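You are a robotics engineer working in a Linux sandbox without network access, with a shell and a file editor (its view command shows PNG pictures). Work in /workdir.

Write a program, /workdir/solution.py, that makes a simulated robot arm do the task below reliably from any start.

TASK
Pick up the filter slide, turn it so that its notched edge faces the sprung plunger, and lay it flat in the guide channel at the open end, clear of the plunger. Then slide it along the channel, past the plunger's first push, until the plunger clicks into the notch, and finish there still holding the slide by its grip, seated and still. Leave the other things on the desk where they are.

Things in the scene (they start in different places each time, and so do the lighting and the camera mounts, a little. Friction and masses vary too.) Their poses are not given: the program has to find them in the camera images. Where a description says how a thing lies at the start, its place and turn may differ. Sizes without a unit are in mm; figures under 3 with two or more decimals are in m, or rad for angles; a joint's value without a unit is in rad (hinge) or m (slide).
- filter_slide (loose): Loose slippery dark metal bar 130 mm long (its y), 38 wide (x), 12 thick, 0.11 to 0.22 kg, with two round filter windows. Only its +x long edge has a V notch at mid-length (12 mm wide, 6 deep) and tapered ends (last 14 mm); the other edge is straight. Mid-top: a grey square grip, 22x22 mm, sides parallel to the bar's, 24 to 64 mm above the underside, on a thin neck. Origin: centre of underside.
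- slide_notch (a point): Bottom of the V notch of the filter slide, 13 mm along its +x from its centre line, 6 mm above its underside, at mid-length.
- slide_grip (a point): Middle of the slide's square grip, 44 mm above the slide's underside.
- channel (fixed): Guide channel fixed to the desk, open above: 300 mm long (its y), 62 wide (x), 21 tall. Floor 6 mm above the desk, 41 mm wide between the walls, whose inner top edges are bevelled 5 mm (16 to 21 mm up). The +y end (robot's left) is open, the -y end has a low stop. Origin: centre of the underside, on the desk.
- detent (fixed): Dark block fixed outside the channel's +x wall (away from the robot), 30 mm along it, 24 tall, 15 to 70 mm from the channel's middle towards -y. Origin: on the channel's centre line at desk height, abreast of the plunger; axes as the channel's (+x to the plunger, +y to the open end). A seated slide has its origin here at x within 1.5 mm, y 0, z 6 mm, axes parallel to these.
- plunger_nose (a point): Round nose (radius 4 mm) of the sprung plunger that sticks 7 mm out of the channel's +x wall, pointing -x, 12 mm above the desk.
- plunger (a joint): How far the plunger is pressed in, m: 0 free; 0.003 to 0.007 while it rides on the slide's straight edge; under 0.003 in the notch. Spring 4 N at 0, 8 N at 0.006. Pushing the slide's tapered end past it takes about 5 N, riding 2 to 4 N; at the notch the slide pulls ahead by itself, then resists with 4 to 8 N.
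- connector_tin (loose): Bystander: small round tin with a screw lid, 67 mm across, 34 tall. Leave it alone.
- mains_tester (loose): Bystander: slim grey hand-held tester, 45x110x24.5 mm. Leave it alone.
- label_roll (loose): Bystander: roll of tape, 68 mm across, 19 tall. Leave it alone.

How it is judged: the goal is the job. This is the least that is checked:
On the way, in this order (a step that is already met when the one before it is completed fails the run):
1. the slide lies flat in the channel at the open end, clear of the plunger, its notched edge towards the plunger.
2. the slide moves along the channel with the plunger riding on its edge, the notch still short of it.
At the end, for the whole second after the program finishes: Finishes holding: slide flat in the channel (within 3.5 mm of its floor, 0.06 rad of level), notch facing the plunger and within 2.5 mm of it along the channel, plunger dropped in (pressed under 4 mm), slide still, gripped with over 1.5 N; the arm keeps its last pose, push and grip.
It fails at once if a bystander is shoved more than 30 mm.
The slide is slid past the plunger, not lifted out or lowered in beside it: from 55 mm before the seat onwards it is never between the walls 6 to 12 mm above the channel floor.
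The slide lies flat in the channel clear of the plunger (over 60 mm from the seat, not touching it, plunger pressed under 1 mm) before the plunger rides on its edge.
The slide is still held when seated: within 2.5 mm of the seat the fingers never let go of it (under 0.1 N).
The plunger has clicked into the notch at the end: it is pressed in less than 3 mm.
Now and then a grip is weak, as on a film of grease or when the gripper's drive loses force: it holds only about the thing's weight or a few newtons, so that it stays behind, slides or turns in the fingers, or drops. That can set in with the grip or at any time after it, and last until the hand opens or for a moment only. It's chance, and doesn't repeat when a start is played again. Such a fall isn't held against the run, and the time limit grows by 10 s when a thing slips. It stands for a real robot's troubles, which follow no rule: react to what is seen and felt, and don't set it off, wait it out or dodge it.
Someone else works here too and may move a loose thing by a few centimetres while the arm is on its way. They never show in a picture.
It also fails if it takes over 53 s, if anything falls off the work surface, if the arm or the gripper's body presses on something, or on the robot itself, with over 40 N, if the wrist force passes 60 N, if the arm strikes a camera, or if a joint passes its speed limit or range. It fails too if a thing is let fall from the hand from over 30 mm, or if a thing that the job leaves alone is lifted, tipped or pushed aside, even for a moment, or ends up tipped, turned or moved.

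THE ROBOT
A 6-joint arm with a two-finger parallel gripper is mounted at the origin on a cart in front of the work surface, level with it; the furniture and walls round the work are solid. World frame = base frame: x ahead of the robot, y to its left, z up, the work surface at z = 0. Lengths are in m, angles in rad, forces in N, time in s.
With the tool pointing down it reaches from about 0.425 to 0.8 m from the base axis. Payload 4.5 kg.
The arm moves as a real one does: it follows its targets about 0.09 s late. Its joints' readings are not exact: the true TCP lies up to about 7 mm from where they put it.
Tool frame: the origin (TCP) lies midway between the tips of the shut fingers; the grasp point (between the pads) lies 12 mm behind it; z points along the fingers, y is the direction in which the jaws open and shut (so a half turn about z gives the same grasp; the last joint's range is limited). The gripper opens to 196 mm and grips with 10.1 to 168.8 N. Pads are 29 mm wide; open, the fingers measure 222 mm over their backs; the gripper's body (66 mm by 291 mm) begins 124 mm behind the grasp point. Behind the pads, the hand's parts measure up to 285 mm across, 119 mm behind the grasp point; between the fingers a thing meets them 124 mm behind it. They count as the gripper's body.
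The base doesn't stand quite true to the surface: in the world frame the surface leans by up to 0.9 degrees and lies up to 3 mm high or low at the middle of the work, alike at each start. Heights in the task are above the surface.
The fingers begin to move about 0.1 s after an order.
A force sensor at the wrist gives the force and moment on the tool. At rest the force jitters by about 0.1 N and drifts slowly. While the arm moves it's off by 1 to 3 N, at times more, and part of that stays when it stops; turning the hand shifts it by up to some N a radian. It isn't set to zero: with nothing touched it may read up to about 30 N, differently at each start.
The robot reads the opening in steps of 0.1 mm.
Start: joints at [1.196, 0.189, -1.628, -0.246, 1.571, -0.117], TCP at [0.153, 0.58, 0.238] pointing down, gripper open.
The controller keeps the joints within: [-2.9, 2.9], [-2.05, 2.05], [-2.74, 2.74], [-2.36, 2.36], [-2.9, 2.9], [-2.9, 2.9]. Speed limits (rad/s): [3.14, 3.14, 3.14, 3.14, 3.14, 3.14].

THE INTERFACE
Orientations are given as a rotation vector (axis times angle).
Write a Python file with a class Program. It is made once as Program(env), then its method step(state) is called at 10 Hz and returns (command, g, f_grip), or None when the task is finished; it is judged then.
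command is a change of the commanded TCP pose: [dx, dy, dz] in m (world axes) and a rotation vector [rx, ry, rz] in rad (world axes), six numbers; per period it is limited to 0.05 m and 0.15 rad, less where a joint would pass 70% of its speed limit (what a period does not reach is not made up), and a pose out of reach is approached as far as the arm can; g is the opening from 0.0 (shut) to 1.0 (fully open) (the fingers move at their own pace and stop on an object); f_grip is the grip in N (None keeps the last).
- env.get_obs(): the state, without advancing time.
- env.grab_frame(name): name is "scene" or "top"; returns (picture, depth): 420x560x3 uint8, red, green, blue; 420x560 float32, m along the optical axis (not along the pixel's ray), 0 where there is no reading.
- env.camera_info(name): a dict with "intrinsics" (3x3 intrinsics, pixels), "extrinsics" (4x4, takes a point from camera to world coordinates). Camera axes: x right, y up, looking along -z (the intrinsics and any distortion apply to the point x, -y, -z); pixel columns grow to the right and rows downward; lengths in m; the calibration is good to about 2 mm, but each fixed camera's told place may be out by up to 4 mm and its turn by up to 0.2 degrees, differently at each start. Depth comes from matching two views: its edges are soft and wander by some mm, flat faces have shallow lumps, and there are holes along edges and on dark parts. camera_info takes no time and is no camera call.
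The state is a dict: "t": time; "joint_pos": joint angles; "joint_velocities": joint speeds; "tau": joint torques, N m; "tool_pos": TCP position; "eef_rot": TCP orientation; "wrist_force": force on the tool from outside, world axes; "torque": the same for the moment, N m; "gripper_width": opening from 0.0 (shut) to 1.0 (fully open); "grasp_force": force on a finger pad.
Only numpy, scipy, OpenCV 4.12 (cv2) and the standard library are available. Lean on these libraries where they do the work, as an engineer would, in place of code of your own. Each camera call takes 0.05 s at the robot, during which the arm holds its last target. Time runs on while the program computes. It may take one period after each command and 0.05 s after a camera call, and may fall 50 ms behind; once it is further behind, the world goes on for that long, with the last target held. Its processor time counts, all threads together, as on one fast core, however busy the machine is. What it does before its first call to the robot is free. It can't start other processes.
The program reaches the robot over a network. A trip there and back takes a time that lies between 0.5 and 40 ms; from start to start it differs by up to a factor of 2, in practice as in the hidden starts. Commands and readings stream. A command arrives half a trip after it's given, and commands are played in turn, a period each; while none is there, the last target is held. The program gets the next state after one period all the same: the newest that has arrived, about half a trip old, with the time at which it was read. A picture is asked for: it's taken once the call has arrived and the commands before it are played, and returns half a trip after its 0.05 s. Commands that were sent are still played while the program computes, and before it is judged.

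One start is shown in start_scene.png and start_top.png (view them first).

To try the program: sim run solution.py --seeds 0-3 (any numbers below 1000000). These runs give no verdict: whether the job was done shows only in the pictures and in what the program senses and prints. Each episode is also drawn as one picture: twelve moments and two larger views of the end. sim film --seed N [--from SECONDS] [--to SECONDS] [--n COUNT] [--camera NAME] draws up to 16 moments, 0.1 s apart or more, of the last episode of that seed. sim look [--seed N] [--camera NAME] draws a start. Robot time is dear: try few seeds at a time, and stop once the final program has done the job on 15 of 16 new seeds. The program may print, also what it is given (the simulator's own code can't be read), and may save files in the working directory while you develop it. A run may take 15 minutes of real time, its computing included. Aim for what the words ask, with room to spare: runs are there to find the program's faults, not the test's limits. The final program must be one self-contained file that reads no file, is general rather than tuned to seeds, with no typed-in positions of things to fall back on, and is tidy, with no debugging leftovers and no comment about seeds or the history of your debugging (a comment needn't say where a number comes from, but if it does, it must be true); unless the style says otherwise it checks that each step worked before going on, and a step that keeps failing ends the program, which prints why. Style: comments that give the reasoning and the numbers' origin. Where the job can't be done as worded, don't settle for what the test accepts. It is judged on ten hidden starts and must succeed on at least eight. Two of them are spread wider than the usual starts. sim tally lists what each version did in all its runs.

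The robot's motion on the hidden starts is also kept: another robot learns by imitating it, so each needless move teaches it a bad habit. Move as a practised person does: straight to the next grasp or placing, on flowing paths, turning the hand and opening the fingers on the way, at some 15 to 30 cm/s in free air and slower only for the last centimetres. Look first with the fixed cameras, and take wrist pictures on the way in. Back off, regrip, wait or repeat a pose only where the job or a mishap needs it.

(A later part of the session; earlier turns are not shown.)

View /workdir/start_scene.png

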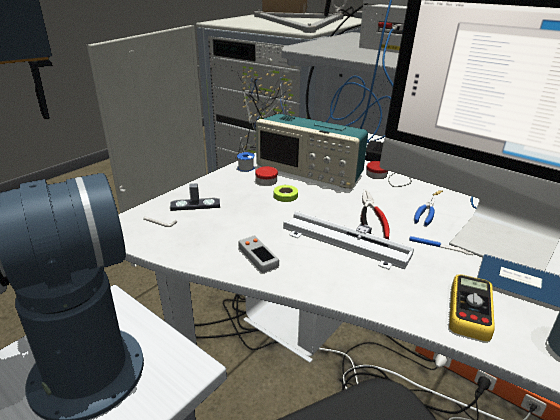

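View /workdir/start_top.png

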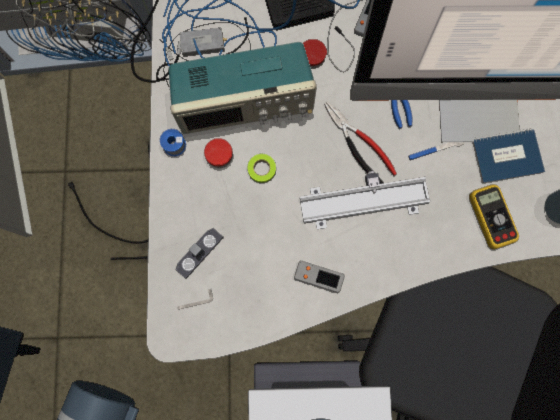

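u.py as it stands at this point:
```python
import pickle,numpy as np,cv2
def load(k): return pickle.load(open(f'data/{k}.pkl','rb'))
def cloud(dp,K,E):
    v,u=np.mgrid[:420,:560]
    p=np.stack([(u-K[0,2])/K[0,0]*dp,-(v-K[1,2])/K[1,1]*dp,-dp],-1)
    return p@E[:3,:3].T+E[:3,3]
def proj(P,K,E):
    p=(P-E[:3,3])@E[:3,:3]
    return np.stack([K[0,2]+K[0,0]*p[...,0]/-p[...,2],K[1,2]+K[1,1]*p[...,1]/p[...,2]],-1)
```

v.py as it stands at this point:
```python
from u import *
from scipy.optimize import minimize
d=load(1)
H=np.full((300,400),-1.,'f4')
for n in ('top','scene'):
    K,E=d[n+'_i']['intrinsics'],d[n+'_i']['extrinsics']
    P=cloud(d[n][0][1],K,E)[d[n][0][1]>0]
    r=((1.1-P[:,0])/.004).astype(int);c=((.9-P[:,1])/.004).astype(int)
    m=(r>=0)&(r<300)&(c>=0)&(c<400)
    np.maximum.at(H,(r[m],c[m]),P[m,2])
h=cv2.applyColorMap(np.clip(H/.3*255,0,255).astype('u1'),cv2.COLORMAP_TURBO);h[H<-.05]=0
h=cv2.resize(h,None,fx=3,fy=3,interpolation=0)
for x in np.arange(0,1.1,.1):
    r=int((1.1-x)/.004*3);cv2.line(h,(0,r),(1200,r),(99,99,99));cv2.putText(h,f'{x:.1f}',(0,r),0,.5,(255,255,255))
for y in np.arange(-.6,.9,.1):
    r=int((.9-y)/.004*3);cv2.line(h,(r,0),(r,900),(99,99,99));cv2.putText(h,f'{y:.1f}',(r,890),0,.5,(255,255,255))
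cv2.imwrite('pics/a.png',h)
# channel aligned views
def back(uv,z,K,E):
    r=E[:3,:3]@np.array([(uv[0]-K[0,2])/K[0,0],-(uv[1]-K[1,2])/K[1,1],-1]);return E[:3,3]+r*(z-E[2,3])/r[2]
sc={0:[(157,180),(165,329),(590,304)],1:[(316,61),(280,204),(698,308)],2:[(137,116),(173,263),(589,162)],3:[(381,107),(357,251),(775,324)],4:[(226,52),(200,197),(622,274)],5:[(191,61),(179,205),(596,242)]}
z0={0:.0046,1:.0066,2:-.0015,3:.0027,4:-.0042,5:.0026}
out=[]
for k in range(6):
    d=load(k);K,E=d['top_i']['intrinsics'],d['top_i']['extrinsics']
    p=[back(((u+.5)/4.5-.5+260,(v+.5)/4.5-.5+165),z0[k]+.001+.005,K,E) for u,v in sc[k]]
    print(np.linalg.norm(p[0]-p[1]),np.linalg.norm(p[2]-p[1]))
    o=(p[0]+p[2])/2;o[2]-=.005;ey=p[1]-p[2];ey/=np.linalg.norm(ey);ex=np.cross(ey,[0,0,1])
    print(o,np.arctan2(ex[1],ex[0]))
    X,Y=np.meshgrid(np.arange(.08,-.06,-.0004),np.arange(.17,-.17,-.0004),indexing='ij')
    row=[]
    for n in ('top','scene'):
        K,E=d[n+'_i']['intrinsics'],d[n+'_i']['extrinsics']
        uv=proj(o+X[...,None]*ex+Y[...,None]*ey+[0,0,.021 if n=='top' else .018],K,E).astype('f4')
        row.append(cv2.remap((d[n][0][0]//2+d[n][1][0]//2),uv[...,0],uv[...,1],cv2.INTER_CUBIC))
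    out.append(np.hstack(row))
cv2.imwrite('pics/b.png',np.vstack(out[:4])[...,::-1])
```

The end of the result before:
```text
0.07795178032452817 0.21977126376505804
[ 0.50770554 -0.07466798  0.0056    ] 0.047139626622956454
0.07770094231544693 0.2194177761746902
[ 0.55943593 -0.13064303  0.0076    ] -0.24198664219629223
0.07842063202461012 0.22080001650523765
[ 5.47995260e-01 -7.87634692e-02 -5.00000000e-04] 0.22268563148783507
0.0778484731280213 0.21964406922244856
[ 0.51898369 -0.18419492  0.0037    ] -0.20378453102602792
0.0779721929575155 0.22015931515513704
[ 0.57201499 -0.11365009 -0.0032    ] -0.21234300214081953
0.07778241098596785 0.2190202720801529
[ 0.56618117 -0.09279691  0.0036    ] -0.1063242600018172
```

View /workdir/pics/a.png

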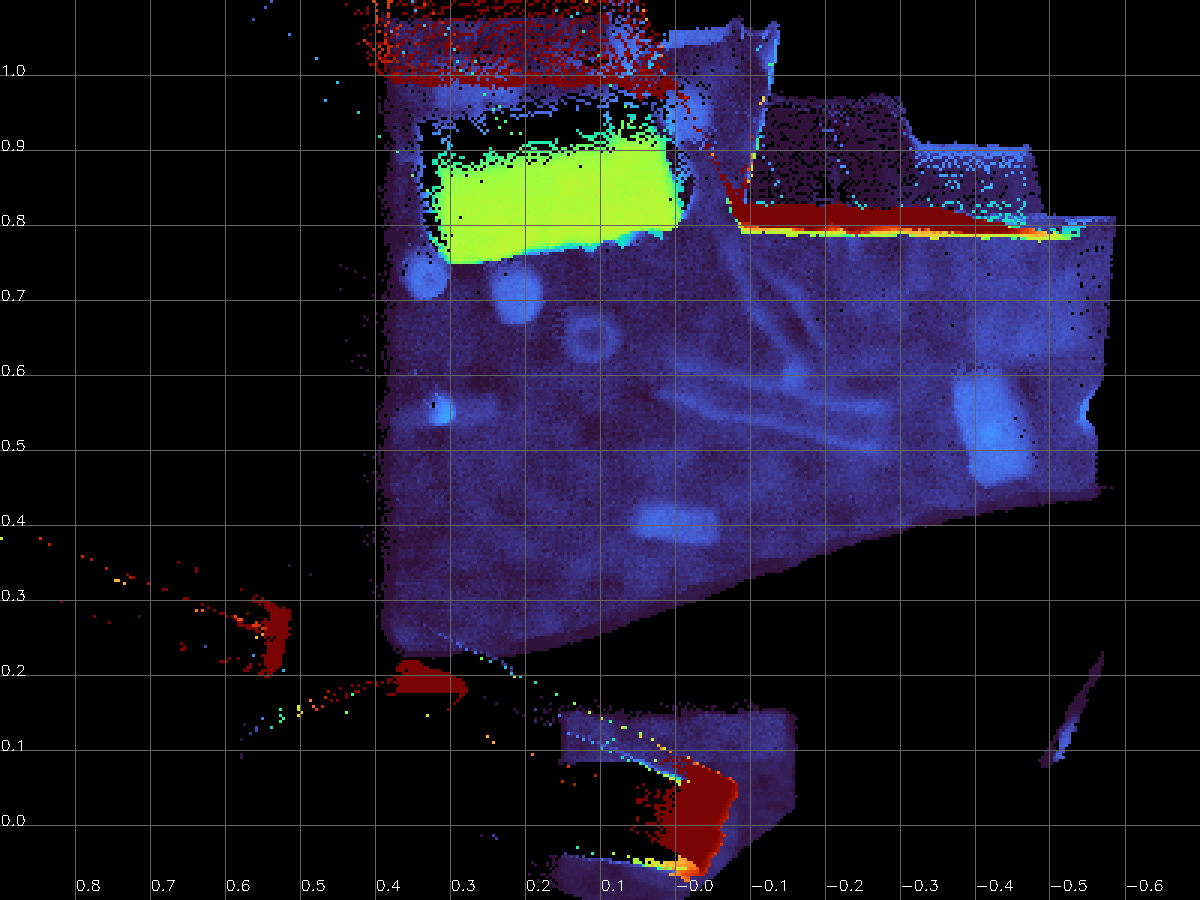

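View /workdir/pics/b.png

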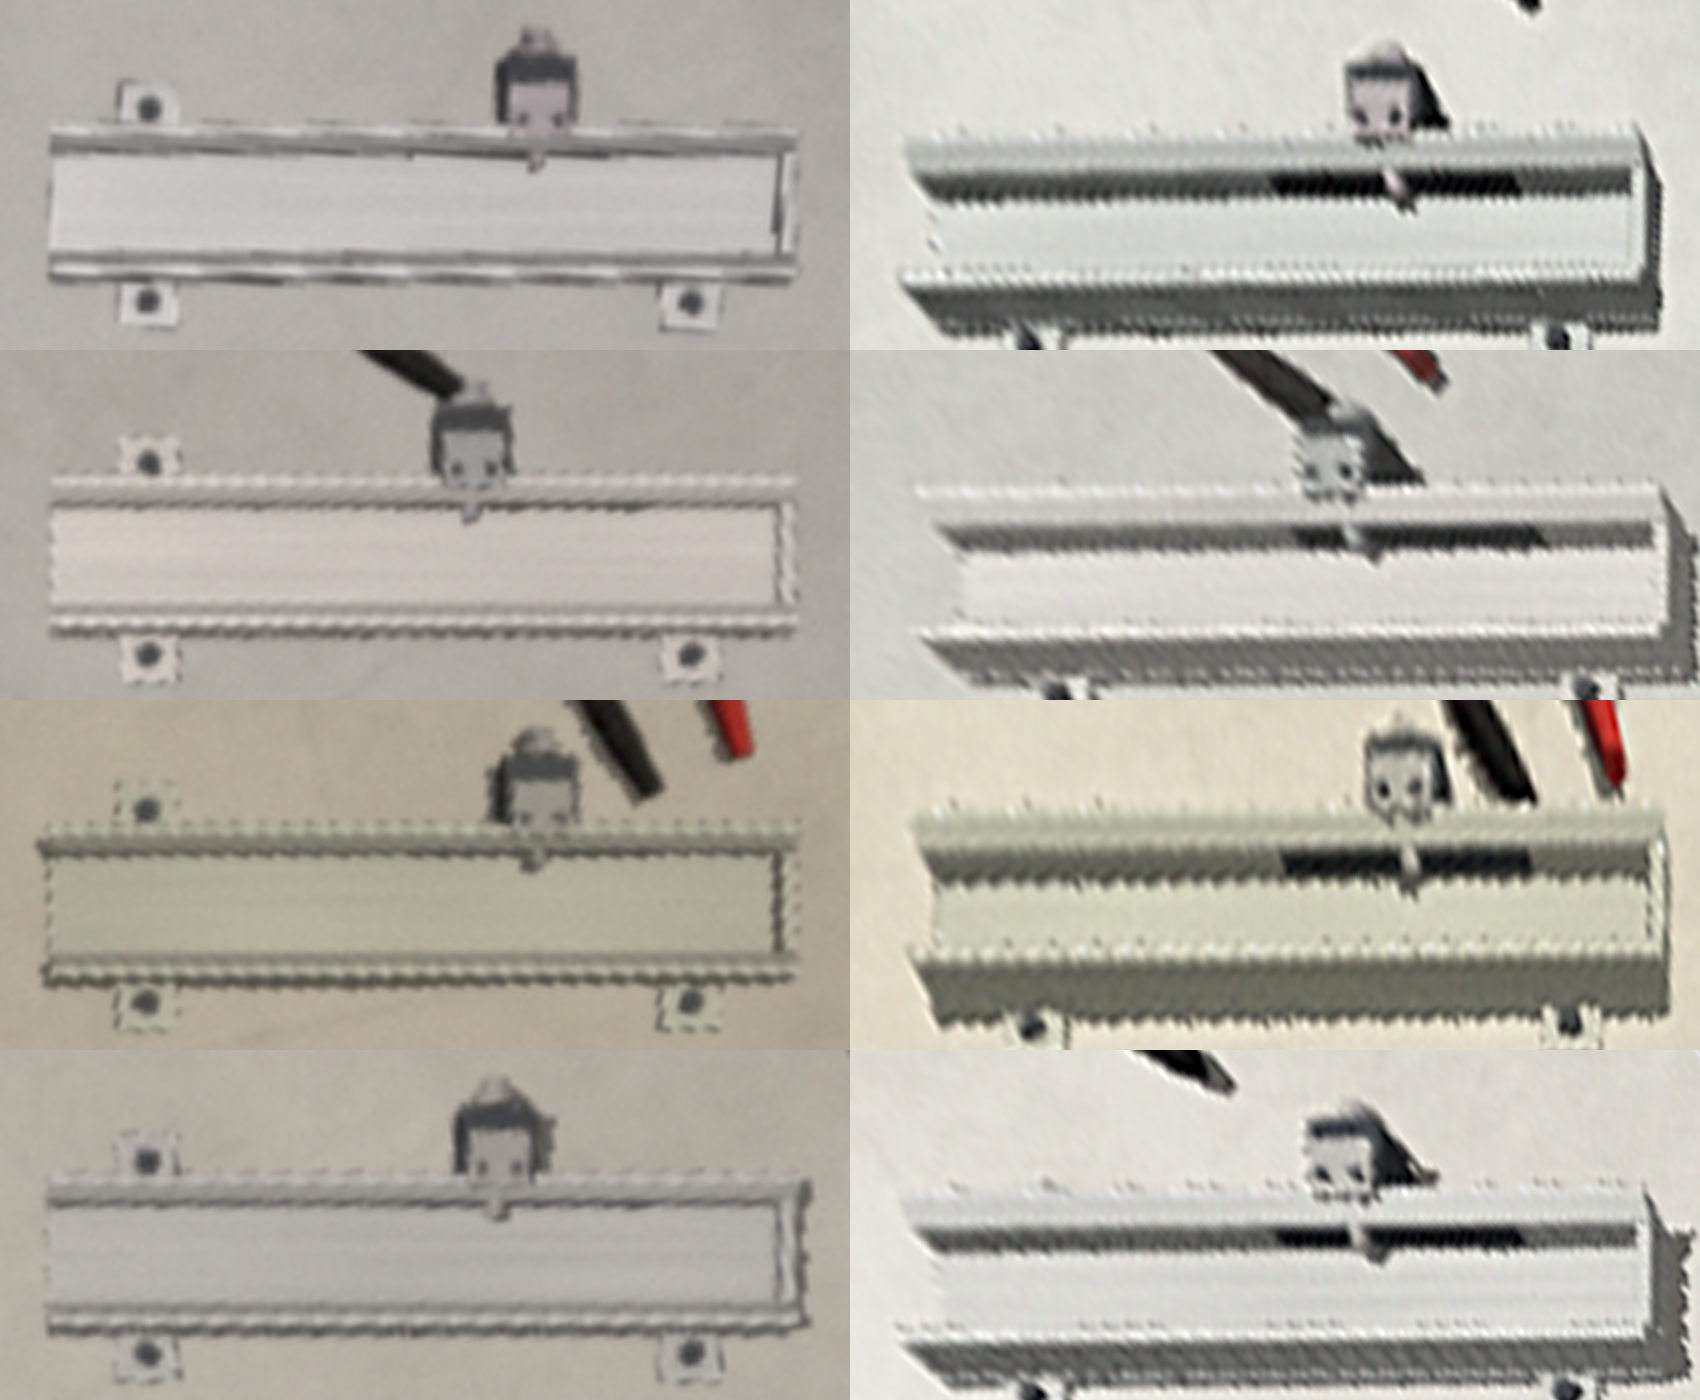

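```bash
cd /workdir; cat > grab.py <<'E'
import numpy as np, pickle, os, time
class Program:
    def __init__(s, env):
        s.env=env
    def step(s, st):
        d={'st':st}
        for n in ('top','scene'):
            d[n]=[s.env.grab_frame(n)]
            d[n+'_i']=s.env.camera_info(n)
        pickle.dump(d,open(f'/workdir/data/n{time.time_ns()}_{abs(st["wrist_force"][0]):.3f}.pkl','wb'))
        return None
E
sim run grab.py --seeds 6-23 | grep -c ran; cd data; k=6; for f in n*.pkl; do mv $f $k.pkl; k=$((k+1)); done; ls; cd ..
cat > vision.py <<'E'
import cv2
import numpy as np
from scipy.optimize import least_squares, minimize
from scipy.spatial.transform import Rotation

MM = 1e-3

# ---- Geometry given in the task (m) ----
BAR_TOP = 12 * MM               # thickness of the slide's bar
GRIP_MID = 44 * MM              # middle of the grip above the slide's underside
FLOOR = 6 * MM                  # channel floor above the desk
WALL_TOP = 21 * MM
DETENT_TOP = 24 * MM
PAD_BACK = 12 * MM              # the grasp point lies this far behind the TCP

# ---- Geometry measured in rectified camera pictures (m) ----
WINDOW_Y, WINDOW_R = 35 * MM, 14 * MM       # the slide's two bright windows
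TAPER = 7 * MM                              # how much the tapered ends narrow the bar
SCREWS = np.array([[-39, 110, 5], [-39, -110, 5], [39, 110, 5]]) * MM   # dark heads, channel frame

# The part of the desk that is searched: x and y ranges that cover the arm's reach.
SEARCH = ((0.28, 0.80), (-0.45, 0.45))


def wrap(angle):
    return (angle + np.pi) % (2 * np.pi) - np.pi


def turn(yaw):
    c, s = np.cos(yaw), np.sin(yaw)
    return np.array([[c, -s, 0.0], [s, c, 0.0], [0.0, 0.0, 1.0]])


def place(points, pose):
    """Points of a thing's own frame, put at pose = (x, y, z, yaw)."""
    return points @ turn(pose[3]).T + pose[:3]


class Camera:
    """Pinhole camera with axes R at place t."""

    def __init__(self, K, R, t):
        self.K, self.R, self.t = K, R, t

    def project(self, points):
        p = (points - self.t) @ self.R
        return np.stack([self.K[0, 2] - self.K[0, 0] * p[..., 0] / p[..., 2],
                         self.K[1, 2] + self.K[1, 1] * p[..., 1] / p[..., 2]], -1)

    def cloud(self, depth):
        """3D points of every second pixel that has a depth reading."""
        v, u = np.mgrid[0:depth.shape[0]:2, 0:depth.shape[1]:2]
        d = depth[::2, ::2]
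        p = np.stack([(u - self.K[0, 2]) / self.K[0, 0] * d,
                      (self.K[1, 2] - v) / self.K[1, 1] * d, -d], -1)
        return p[d > 0] @ self.R.T + self.t

    def sample(self, image, points):
        """Image values at a 2D array of 3D points."""
        uv = self.project(points).astype(np.float32)
        return cv2.remap(image, uv, None, cv2.INTER_LINEAR, borderMode=cv2.BORDER_REPLICATE)

    def rectify(self, image, xs, ys, z):
        """The image as seen from straight above on the level z, with the grid's points."""
        grid = np.stack(np.broadcast_arrays(xs[:, None], ys[None, :], z), -1)
        return self.sample(image, grid), grid


def brightness(picture):
    return cv2.cvtColor(picture, cv2.COLOR_RGB2GRAY).astype(np.float32)


def desk_plane(cloud):
    """Slopes and height (at the world's origin) of the desk, ignoring what lies on it."""
    (x0, x1), (y0, y1) = SEARCH
    x, y, z = cloud.T
    points = cloud[(x > x0) & (x < x1) & (y > y0) & (y < y1) & (abs(z) < 0.02)]
    A = np.c_[points[:, :2], np.ones(len(points))]
    keep = np.ones(len(points), bool)
    for _ in range(4):
        plane = np.linalg.lstsq(A[keep], points[keep, 2], rcond=None)[0]
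        miss = points[:, 2] - A @ plane
        keep = abs(miss) < 2.2 * miss[keep].std()
    return plane


def ring_kernel(step, inner, ring_from, ring_to):
    """Filter for the mean over a disc less the mean over a ring around it."""
    n = int(np.ceil(ring_to / step))
    r = np.hypot(*np.mgrid[-n:n + 1, -n:n + 1]) * step
    disc, ring = r <= inner, (r >= ring_from) & (r <= ring_to)
    return (disc / disc.sum() - ring / ring.sum()).astype(np.float32)


def peaks(response, floor, count):
    """Indices of the strongest local maxima."""
    top = (response >= cv2.dilate(response, np.ones((7, 7)))) & (response > floor)
    index = np.argwhere(top)
    return tuple(index[np.argsort(-response[top])[:count]].T)


# ---------------------------------------------------------------- the channel

def screw_centre(camera, grey, guess):
    """Centre of the dark screw head near a guess, or None if there is none."""
    step = 0.5 * MM
    span = np.arange(-24, 25) * step
    patch, grid = camera.rectify(grey, guess[0] + span, guess[1] + span, guess[2])
    darkness = -cv2.filter2D(patch, -1, ring_kernel(step, 3.5 * MM, 5.5 * MM, 8 * MM))
    darkness[np.hypot(span[:, None], span) > 9 * MM] = 0
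    if darkness.max() < 0.1 * np.median(patch):
        return None
    weight = np.maximum(darkness - 0.6 * darkness.max(), 0)
    return np.tensordot(weight, grid, 2) / weight.sum()


def find_channel(camera, grey, cloud):
    """Channel pose from its three screws, which show in any light; its walls barely do."""
    step = 1.5 * MM
    flat, grid = camera.rectify(np.log(grey + 10), np.arange(*SEARCH[0], step),
                                np.arange(*SEARCH[1], step), SCREWS[0, 2])
    # A spot is darker than its surroundings all round, which edges and lines are not.
    n = 5
    ring = (abs(np.hypot(*np.mgrid[-n:n + 1, -n:n + 1]) - 4.6) < 0.5).astype(np.uint8)
    flat = cv2.GaussianBlur(flat, (0, 0), 1.0)
    spots = grid[peaks(cv2.erode(flat, ring) - flat, 0.08, 60)]
    length = SCREWS[0, 1] - SCREWS[1, 1]
    gaps = np.linalg.norm(spots[:, None] - spots, axis=2)
    best, best_rise = None, 4 * MM
    for a, b in np.argwhere(abs(gaps - length) < 5 * MM):
        along = spots[a] - spots[b]
        yaw = np.arctan2(-along[0], along[1])
        pose = np.r_[spots[a] - turn(yaw) @ SCREWS[0], yaw]
        if np.linalg.norm(spots - place(SCREWS[2], pose), axis=1).min() > 5 * MM:
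            continue
        # Chance triples are told apart by depth: both walls must stand above the desk.
        x, y, z = ((cloud - pose[:3]) @ turn(yaw)).T
        rise = min(np.median(np.r_[0, z[(abs(x - side) < 5 * MM) & (abs(y) < 0.14)]])
                   for side in (-26 * MM, 26 * MM))
        if rise > best_rise:
            best, best_rise = pose, rise
    if best is None:
        return None
    seen = [screw_centre(camera, grey, guess) for guess in place(SCREWS, best)]
    if any(s is None for s in seen):
        return None
    fit = least_squares(lambda p: (place(SCREWS, np.r_[p[:2], 0, p[2]]) - seen).ravel(),
                        best[[0, 1, 3]], method="lm")
    return np.r_[fit.x[:2], 0, fit.x[2]]


def find_detent(camera, grey, channel):
    """The plunger's y in the channel frame: the middle of the light plate on the dark block."""
    ys = np.arange(-100, 15, 0.25) * MM
    xs = np.arange(34, 44) * MM
    grid = np.stack(np.broadcast_arrays(xs[:, None], ys[None, :], DETENT_TOP), -1)
    profile = camera.sample(np.log(grey + 10), place(grid, channel)).mean(0)

    def at(offset):
        return np.interp(ys + offset * MM, ys, profile)

    # The block shows as a dark rim 11 to 15 mm to each side of the plate's middle.
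    score = np.minimum(at(-8.5), at(0)) + np.minimum(at(8.5), at(0)) - at(-13.5) - at(13.5)
    score[(ys < -76 * MM) | (ys > -9 * MM)] = -1
    return ys[score.argmax()], score.max()


# ------------------------------------------------------------------ the slide

def hidden_by(camera, pose, points, low, high):
    """Which points (slide frame) the box low..high hides from the camera."""
    eye = (camera.t - pose[:3]) @ turn(pose[3])
    a, b = (low - points) / (eye - points), (high - points) / (eye - points)
    return np.maximum(np.minimum(a, b).max(1), 0) < np.maximum(a, b).min(1)


GRIP_BOX = (np.array([-13, -13, 13]) * MM, np.array([13, 13, 66]) * MM)


def window_edges():
    """Points on the windows' rims, and the direction from each into the bright side."""
    a = np.linspace(0, 2 * np.pi, 40, endpoint=False)
    out = np.c_[np.cos(a), np.sin(a), 0 * a]
    rims = [out * WINDOW_R + [0, side * WINDOW_Y, BAR_TOP] for side in (-1, 1)]
    return np.vstack(rims), np.vstack([-out, -out])


def fit_slide(camera, grey, guess, boxes=(GRIP_BOX,)):
    """Refine x, y and yaw on the windows' rims. Returns the pose and the rims' contrast."""
    rim, inward = window_edges()
    pairs = np.stack([rim + 2.5 * MM * inward, rim - 2.5 * MM * inward])
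    for box in boxes:
        pairs = pairs[:, ~hidden_by(camera, guess, pairs[0], *box)]
    if pairs.shape[1] < 20:
        return guess, 0.0
    scale = np.array([MM, MM, 0.02])

    def pose_of(change):
        dx, dy, dyaw = change * scale
        return guess + [dx, dy, 0, dyaw]

    def cost(change):
        bright, dark = camera.sample(grey, place(pairs, pose_of(change)))
        return -np.mean(bright - dark)

    fit = minimize(cost, np.zeros(3), method="Nelder-Mead", options={
        "initial_simplex": np.vstack([np.zeros(3), 2 * np.eye(3)]), "xatol": 0.05, "fatol": 0.05})
    pose = pose_of(fit.x)
    bright, dark = camera.sample(grey, place(pairs, pose))
    return pose, np.quantile((bright - dark) / (bright + dark + 10), 0.3)


def find_slide(camera, grey, x_range, y_range, z, yaws, boxes=(GRIP_BOX,)):
    """Search a region for two bright discs in a dark bar whose underside is at height z."""
    step = 2 * MM
    margin = WINDOW_Y + 0.02
    flat, grid = camera.rectify(np.log(grey + 10),
                                np.arange(x_range[0] - margin, x_range[1] + margin, step),
                                np.arange(y_range[0] - margin, y_range[1] + margin, step), z + BAR_TOP)
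    discs = cv2.filter2D(flat, -1, ring_kernel(step, 12 * MM, 15 * MM, 19 * MM))
    m = int(margin / step)
    rows, cols = discs.shape
    scores = []
    for yaw in yaws:
        i, j = np.round(turn(yaw)[:2, 1] * WINDOW_Y / step).astype(int)
        a = discs[m + i:rows - m + i, m + j:cols - m + j]
        b = discs[m - i:rows - m - i, m - j:cols - m - j]
        # Both windows must show, though the grip may hide much of one.
        scores.append(a + b + np.minimum(a, b))
    scores = np.array(scores)
    best = scores.max(0)
    fits = [(None, 0.0)]
    for i, j in zip(*peaks(best, 0.75 * best.max(), 3)):
        guess = np.r_[grid[i + m, j + m, :2], z, yaws[scores[:, i, j].argmax()]]
        fits.append(fit_slide(camera, grey, guess, boxes))
    return max(fits, key=lambda fit: fit[1])


def notch_evidence(camera, grey, pose):
    """Above zero if the cut-away corners are on the pose's +x side, below if on the other."""
    cuts = np.array([[17.5, 63.5], [17.5, 61], [17.5, 58.5], [15.5, 63.5], [16.5, 62]]) * MM
    cuts = np.vstack([cuts, cuts * [1, -1]])
    eye = (camera.t - pose[:3]) @ turn(pose[3])
    light = []
    for side in (1, -1):
        points = np.c_[cuts * [side, 1], np.zeros(len(cuts))]
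        # The outline is the bar's top edge where it faces away from the camera, else its foot.
        outward = np.c_[np.full(len(cuts), side * 0.9), np.sign(cuts[:, 1]) * 0.45]
        points[:, 2] = np.where(outward @ eye[:2] > 0, 0, BAR_TOP)
        light.append(camera.sample(np.log(grey + 10), place(points, pose)[None]).mean())
    return light[0] - light[1]
E
cat > tv.py <<'E'
import sys,time
from u import load
from vision import *
out=[];out2=[]
for k in range(24):
    d=load(k);t0=time.process_time()
    C={};G={};PL={};CL={}
    for n in('top','scene'):
        E=d[n+'_i']['extrinsics'];C[n]=Camera(d[n+'_i']['intrinsics'],E[:3,:3],E[:3,3]);G[n]=brightness(d[n][0][0]);PL[n]=desk_plane(C[n].cloud(d[n][0][1]))
    pl=(PL['top']+PL['scene'])/2
    mid=np.array([.54,0,1]);o=np.array([.54,0,pl@mid])
    Rd=Rotation.from_rotvec([pl[1],-pl[0],0]).as_matrix()
    for n in C:
        c=C[n];C[n]=Camera(c.K,Rd.T@c.R,(c.t-[.54,0,PL[n]@mid])@Rd+[.54,0,0])
    cl=C['top'].cloud(d['top'][0][1])
    ch=find_channel(C['top'],G['top'],cl)
    de=find_detent(C['top'],G['top'],ch)
    sl,q=find_slide(C['top'],G['top'],*SEARCH,0,np.arange(0,np.pi,.08))
    ne=notch_evidence(C['top'],G['top'],sl)
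    if ne<0: sl[3]-=np.pi
    s2,q2=find_slide(C['scene'],G['scene'],sl[0]+np.array([-.02,.02]),sl[1]+np.array([-.02,.02]),0,sl[3]+np.arange(-.3,.31,.075))
    sc=[screw_centre(C['scene'],G['scene'],g) for g in place(SCREWS[:2],ch)]
    print(k,'pl',pl.round(4),'ch',ch.round(3),'de %.1f %.2f'%(de[0]*1e3,de[1]),'sl',sl.round(3),'q %.2f %.2f ne %.2f %.2f'%(q,q2,ne,notch_evidence(C['scene'],G['scene'],s2)),((s2-sl)*1e3).round(1)[[0,1,3]],[((s-g)[:2]*1e3).round(1).tolist() if s is not None else None for s,g in zip(sc,place(SCREWS,ch))],'%.2f'%(time.process_time()-t0))
    X,Y=np.meshgrid(np.arange(.035,-.035,-.0004),np.arange(.08,-.08,-.0004),indexing='ij')
    im=C['top'].sample(d['top'][0][0],place(np.stack([X,Y,0*X+.012],-1),sl))
    for s in(-1,1): cv2.circle(im,(int(200+s*87.5),87),35,(255,0,0))
    cv2.polylines(im,[np.array([[200-y*2.5,87.5-x*2.5] for x,y in[(-19,65),(12,65),(19,51),(19,6),(13,0),(19,-6),(19,-51),(12,-65),(-19,-65)]]).astype('i4')],True,(0,255,0))
    out.append(im)
    X,Y=np.meshgrid(np.arange(.065,0,-.0003),np.arange(.03,-.03,-.0003)+de[0],indexing='ij')
    im=C['top'].sample(d['top'][0][0],place(np.stack([X,Y,0*X+.024],-1),ch));im[:,100]=(255,0,0);out2.append(im[:,:200])
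cv2.imwrite('pics/a.png',np.vstack([np.hstack(out[i:i+4]) for i in range(0,24,4)])[...,::-1])
cv2.imwrite('pics/b.png',np.vstack([np.hstack(out2[i:i+8]) for i in range(0,24,8)])[...,::-1])
E
OMP_NUM_THREADS=1 python3 tv.py
```

```text
18
0.pkl
1.pkl
10.pkl
11.pkl
12.pkl
13.pkl
14.pkl
15.pkl
16.pkl
17.pkl
18.pkl
19.pkl
2.pkl
20.pkl
21.pkl
22.pkl
23.pkl
3.pkl
4.pkl
5.pkl
6.pkl
7.pkl
8.pkl
9.pkl
0 pl [ 0.0001 -0.0128  0.0031] ch [ 0.507 -0.074  0.     0.042] de -43.8 1.13 sl [ 0.557 -0.445  0.     1.277] q 0.05 0.03 ne 0.11 -0.13 [  26.9   11.2 -137.3] [[-0.3, 3.0], [0.0, 3.5]] 0.18
1 pl [-0.0005 -0.0094  0.0046] ch [ 0.559 -0.13   0.    -0.244] de -18.2 0.96 sl [ 0.55   0.305  0.    -3.071] q 0.29 0.20 ne -0.09 0.08 [ 0.1  1.6 15.3] [[-1.4, -2.3], [-1.6, -2.6]] 0.10
2 pl [ 0.0005 -0.0083 -0.0013] ch [ 0.548 -0.079  0.     0.221] de -44.8 0.98 sl [0.53  0.278 0.    1.829] q 0.29 0.26 ne 0.08 -0.11 [ 6.  -3.3 -9.2] [[5.7, -3.3], [5.6, -4.5]] 0.11
3 pl [ 0.0002 -0.0103  0.0017] ch [ 0.519 -0.184  0.    -0.204] de -28.8 1.01 sl [0.425 0.138 0.    0.493] q 0.32 0.31 ne 0.40 0.25 [-4.4  3.3  1.7] [[-4.3, 2.4], [-5.0, 1.6]] 0.09
4 pl [ 0.0002 -0.0113  0.0001] ch [ 0.571 -0.114  0.    -0.213] de -48.0 1.08 sl [ 0.551 -0.443  0.    -1.859] q 0.06 0.09 ne -0.01 0.43 [  22.9    2.3 -340.2] [[-2.1, -2.4], [-0.5, -1.2]] 0.10
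5 pl [ 0.0017 -0.0112  0.0021] ch [ 0.566 -0.093  0.    -0.109] de -46.8 1.31 sl [ 0.552  0.165  0.    -2.111] q 0.27 0.21 ne -0.19 0.15 [-0.7 -0.8 -6.3] [[0.3, -1.2], [2.1, -0.3]] 0.10
6 pl [ 0.0022 -0.0101  0.0069] ch [ 0.552 -0.126  0.    -0.06 ] de -33.8 0.90 sl [0.47  0.163 0.    2.22 ] q 0.21 0.34 ne 0.14 -0.53 [-0.4  0.1 -4.6] [[-1.1, 0.1], [-1.4, 0.8]] 0.10
7 pl [ 0.0017 -0.0092  0.0007] ch [ 0.577 -0.129  0.     0.136] de -20.5 1.39 sl [0.571 0.12  0.    1.265] q 0.29 0.29 ne 0.26 0.14 [ -7.    1.2 -14.9] [[-6.4, 1.3], [-6.9, 0.7]] 0.10
8 pl [ 0.0002 -0.0109  0.0049] ch [ 0.538 -0.082  0.     0.142] de -46.5 1.20 sl [ 0.469  0.222  0.    -3.054] q 0.24 0.18 ne -0.16 0.09 [-2.4 -4.6 19.9] [[-2.0, -3.5], [-1.6, -1.0]] 0.11
9 pl [ 0.0013 -0.0105 -0.    ] ch [ 0.488 -0.118  0.    -0.135] de -20.2 1.37 sl [ 0.56  -0.444  0.    -1.858] q 0.10 0.06 ne -0.02 0.15 [22.  15.9 64.4] [[-6.1, -2.7], [-6.5, -1.5]] 0.10
10 pl [-0.0005 -0.0095  0.002 ] ch [ 0.485 -0.197  0.    -0.177] de -61.0 0.88 sl [ 0.515  0.247  0.    -1.881] q 0.23 0.21 ne -0.07 0.11 [ -1.2  -1.8 -30.4] [[-0.8, -1.1], [-1.1, -0.6]] 0.11
11 pl [ 0.0008 -0.0119  0.0057] ch [ 0.529 -0.191  0.    -0.121] de -16.5 0.90 sl [ 0.642  0.186  0.    -2.315] q 0.22 0.20 ne -0.10 0.16 [-3.1 -0.8 -6.3] [[-3.3, -1.5], [-3.5, -1.4]] 0.10
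12 pl [-0.0044 -0.0117  0.0082] ch [ 0.503 -0.199  0.    -0.235] de -17.2 1.13 sl [0.616 0.15  0.    0.924] q 0.31 0.27 ne 0.05 0.21 [-0.1 -1.9  1.9] [[-2.2, -4.1], [-1.0, -2.0]] 0.09
13 pl [ 0.0015 -0.0104 -0.0002] ch [ 0.447 -0.057  0.    -0.166] de -56.0 1.18 sl [0.599 0.195 0.    2.151] q 0.23 0.18 ne 0.15 -0.66 [ 0.8 -4.2 -7.2] [[1.4, -2.7], [2.7, -3.1]] 0.11
14 pl [-0.0004 -0.0114  0.0055] ch [ 0.568 -0.119  0.     0.182] de -37.5 1.17 sl [ 0.415  0.121  0.    -1.457] q 0.32 0.26 ne -0.35 0.18 [-1.2 -3.5 -6.9] [[-2.3, -4.3], [-3.0, -3.9]] 0.12
15 pl [-0.002  -0.0112  0.0054] ch [ 0.566 -0.137  0.    -0.07 ] de -46.2 0.98 sl [ 0.481  0.261  0.    -2.165] q 0.26 0.27 ne -0.00 0.04 [-2.9 -6.1 -5.3] [[-3.4, -4.4], [-2.3, -1.6]] 0.11
16 pl [ 0.0012 -0.0085 -0.    ] ch [ 0.561 -0.09   0.    -0.228] de -61.0 0.94 sl [ 0.494  0.281  0.    -0.234] q 0.24 0.32 ne -0.15 0.01 [ 0.  -5.8 29.7] [[-1.3, -6.2], [-2.0, -5.8]] 0.11
17 pl [ 0.0012 -0.0107  0.0044] ch [ 0.433 -0.016  0.    -0.075] de -66.0 1.02 sl [0.487 0.227 0.    2.479] q 0.24 0.21 ne 0.12 -0.54 [  12.3   -2.  -289.6] [[4.2, 4.0], [2.8, 4.1]] 0.10
18 pl [-0.0016 -0.0087 -0.0005] ch [ 0.504 -0.065  0.    -0.208] de -38.0 0.91 sl [ 0.523  0.2    0.    -1.444] q 0.27 0.22 ne -0.07 -0.01 [ -0.8  -7.6 -11.9] [[-0.5, -6.6], [-1.0, -6.3]] 0.10
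19 pl [-0.0001 -0.0099  0.0009] ch [ 0.552 -0.036  0.    -0.218] de -29.5 0.94 sl [ 0.559 -0.435  0.     1.289] q 0.08 0.07 ne 0.00 -0.22 [  21.4    2.  -165. ] [[-4.9, -4.7], [-4.4, -4.0]] 0.11
20 pl [ 0.0002 -0.0134  0.0053] ch [ 0.506 -0.179  0.     0.017] de -65.8 0.77 sl [ 0.615  0.115  0.    -2.287] q 0.29 0.26 ne -0.19 0.12 [ -5.4  -3.7 -23.4] [[-3.3, -1.2], [-5.4, -0.4]] 0.10
21 pl [ 0.0016 -0.0083  0.0091] ch [ 0.568 -0.102  0.    -0.208] de -14.5 0.80 sl [ 0.463  0.303  0.    -0.927] q 0.24 0.29 ne -0.19 1.03 [ -2.9  -3.6 -11.3] [[-3.5, -4.9], [-3.3, -4.8]] 0.10
22 pl [-0.0038 -0.0122  0.0044] ch [ 0.441 -0.212  0.     0.073] de -13.2 1.48 sl [ 0.554 -0.443  0.     1.278] q 0.09 0.02 ne 0.06 0.20 [-14.6  -3.  202. ] [[-3.4, -0.4], [-4.3, 0.0]] 0.09
23 pl [ 0.0028 -0.0093 -0.0022] ch [ 0.563 -0.108  0.    -0.196] de -22.0 0.82 sl [0.553 0.285 0.    2.78 ] q 0.29 0.30 ne 0.16 0.63 [-5.3  1.4 32.6] [[-3.8, 1.8], [-3.3, 2.3]] 0.10
```

View /workdir/pics/a.png

View /workdir/pics/b.png

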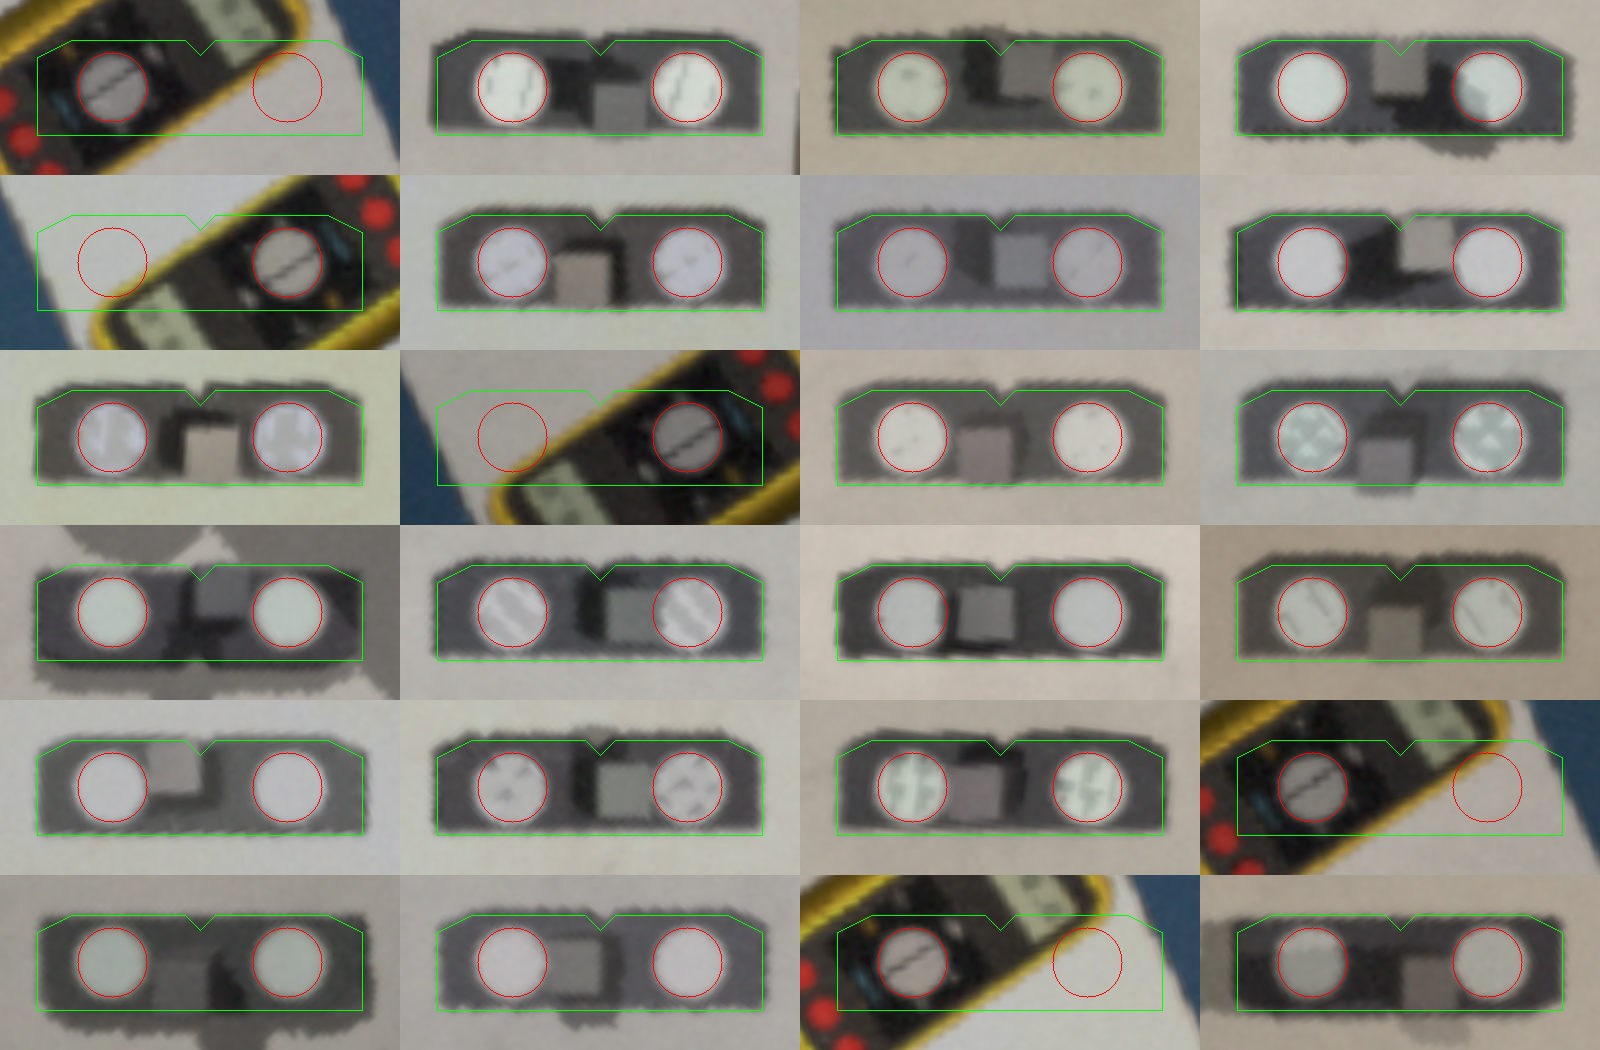

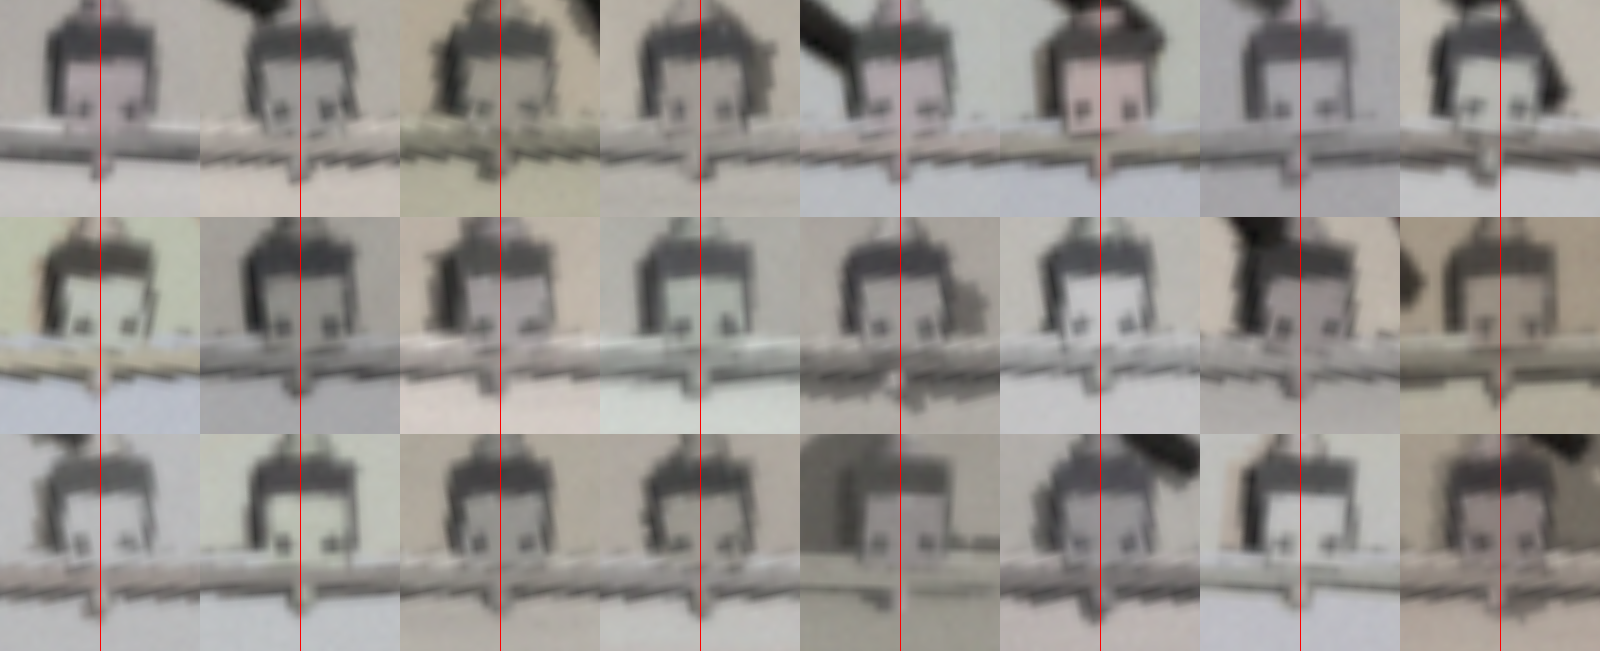

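```bash
cd /workdir; sed -i 's/scores.append(a + b + np.minimum(a, b))/scores.append(0.2 * (a + b) + np.minimum(a, b))/; s/0.75 \* best.max(), 3/0.6 * best.max(), 3/; s/WINDOW_R = 35 \* MM, 14 \* MM/WINDOW_R = 35 * MM, 14.5 * MM/' vision.py
cat > prep.py <<'E'
from u import load
from vision import *
def prep(k):
    d=load(k)
    C={};G={};PL={}
    for n in('top','scene'):
        E=d[n+'_i']['extrinsics'];C[n]=Camera(d[n+'_i']['intrinsics'],E[:3,:3],E[:3,3]);G[n]=brightness(d[n][0][0]);PL[n]=desk_plane(C[n].cloud(d[n][0][1]))
    pl=(PL['top']+PL['scene'])/2
    mid=np.array([.54,0,1])
    Rd=Rotation.from_rotvec([pl[1],-pl[0],0]).as_matrix()
    for n in C:
        c=C[n];C[n]=Camera(c.K,Rd.T@c.R,(c.t-[.54,0,PL[n]@mid])@Rd+[.54,0,0])
    return d,C,G
E
cat > tv2.py <<'E'
from prep import *
out=[];A=[];B=[]
for k in range(24):
    d,C,G=prep(k)
    sl,q=find_slide(C['top'],G['top'],*SEARCH,0,np.arange(0,np.pi,.08))
    ne=notch_evidence(C['top'],G['top'],sl)
    if (ne<0)!=(k in(12,20)): sl[3]-=np.pi
    s2,q2=find_slide(C['scene'],G['scene'],sl[0]+np.array([-.02,.02]),sl[1]+np.array([-.02,.02]),0,sl[3]+np.arange(-.3,.31,.075))
    X,Y=np.meshgrid(np.arange(.04,-.04,-.00025),np.arange(.08,-.08,-.00025),indexing='ij')
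    im=C['top'].sample(d['top'][0][0],place(np.stack([X,Y,0*X+.012],-1),sl))
    im2=C['scene'].sample(d['scene'][0][0],place(np.stack([X,Y,0*X+.012],-1),s2))
    A.append(im);B.append(im2);print(k,sl.round(3),round(q,2),round(q2,2),round(ne,2))
    if k in(12,20,17,15): out.append(np.hstack([im,im2]))
m=np.hstack([np.median(A,0),np.median(B,0)]).astype('u1')
g=np.median(A,0).mean(2)
print((g[:,10:30].mean(1))[60:260:4].round()); print(g[60:260:4,175:185].mean(1).round()); print(g[160,20:330:4].round())
for x in range(0,1280,40): m[::4,x]=(255,0,0)
for x in range(0,320,40): m[x,::4]=(255,0,0)
cv2.imwrite('pics/a.png',np.vstack([m]+out)[...,::-1])
E
python3 tv2.py
```

View /workdir/pics/a.png

```text
0 [0.557 0.284 0.    2.78 ] 0.25 0.19 0.12
1 [ 0.55   0.305  0.    -3.07 ] 0.31 0.22 -0.11
2 [0.53  0.278 0.    1.833] 0.31 0.27 0.06
3 [0.425 0.138 0.    0.497] 0.34 0.35 0.37
4 [ 0.562  0.337  0.    -1.357] 0.25 0.18 -0.17
5 [ 0.552  0.165  0.    -2.108] 0.29 0.23 -0.21
6 [0.47  0.163 0.    2.221] 0.23 0.37 0.14
7 [0.571 0.12  0.    1.265] 0.31 0.32 0.24
8 [ 0.469  0.222  0.    -3.054] 0.27 0.22 -0.14
9 [0.53  0.222 0.    1.749] 0.25 0.21 0.21
10 [ 0.515  0.247  0.    -1.882] 0.26 0.22 -0.09
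11 [ 0.641  0.186  0.    -2.315] 0.24 0.22 -0.07
12 [ 0.616  0.15   0.    -2.217] 0.34 0.29 0.04
13 [0.6   0.195 0.    2.153] 0.27 0.23 0.17
14 [ 0.415  0.121  0.    -1.457] 0.34 0.28 -0.32
15 [ 0.481  0.261  0.    -2.164] 0.29 0.29 -0.05
16 [ 0.494  0.28   0.    -0.232] 0.26 0.35 -0.18
17 [0.487 0.227 0.    2.484] 0.28 0.24 0.15
18 [ 0.523  0.2    0.    -1.447] 0.29 0.24 -0.06
19 [ 0.455  0.311  0.    -1.83 ] 0.23 0.21 -0.08
20 [0.615 0.115 0.    0.853] 0.31 0.28 -0.16
21 [ 0.463  0.303  0.    -0.925] 0.27 0.29 -0.18
22 [0.535 0.243 0.    2.775] 0.26 0.22 0.15
23 [0.554 0.284 0.    2.78 ] 0.32 0.3 0.05
[172. 172. 172. 171. 171. 170. 171. 170. 170. 171. 171. 170. 170. 170.
 171. 171. 171. 171. 171. 171. 171. 170. 171. 171. 171. 171. 171. 171.
 171. 172. 172. 172. 172. 172. 172. 171. 171. 172. 172. 171. 171. 171.
 171. 171. 171. 170. 170. 170. 171. 171.]
[166. 160. 147. 125. 102.  86.  78.  77.  80.  90. 107. 131. 155. 170.
 175. 178. 179. 178. 175. 173. 173. 173. 175. 176. 174. 173. 175. 176.
 178. 180. 180. 180. 180. 179. 177. 175. 174. 173. 165. 149. 129. 118.
 124. 136. 151. 163. 168. 170. 171. 171.]
[171. 171. 171. 170. 170. 166. 162. 155. 142. 122. 101.  91.  83.  78.
  76.  75.  75.  75.  76.  75.  75.  77.  83.  93. 113. 137. 159. 169.
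 174. 175. 175. 177. 176. 176. 177. 177. 175. 176. 173. 172. 173. 175.
 176. 175. 175. 175. 177. 178. 178. 178. 178. 171. 158. 140. 116.  96.
  84.  75.  72.  74.  75.  76.  75.  76.  72.  71.  71.  71.  73.  84.
  84.  83.  85.  86.  91.  94.  93.  99.]
```

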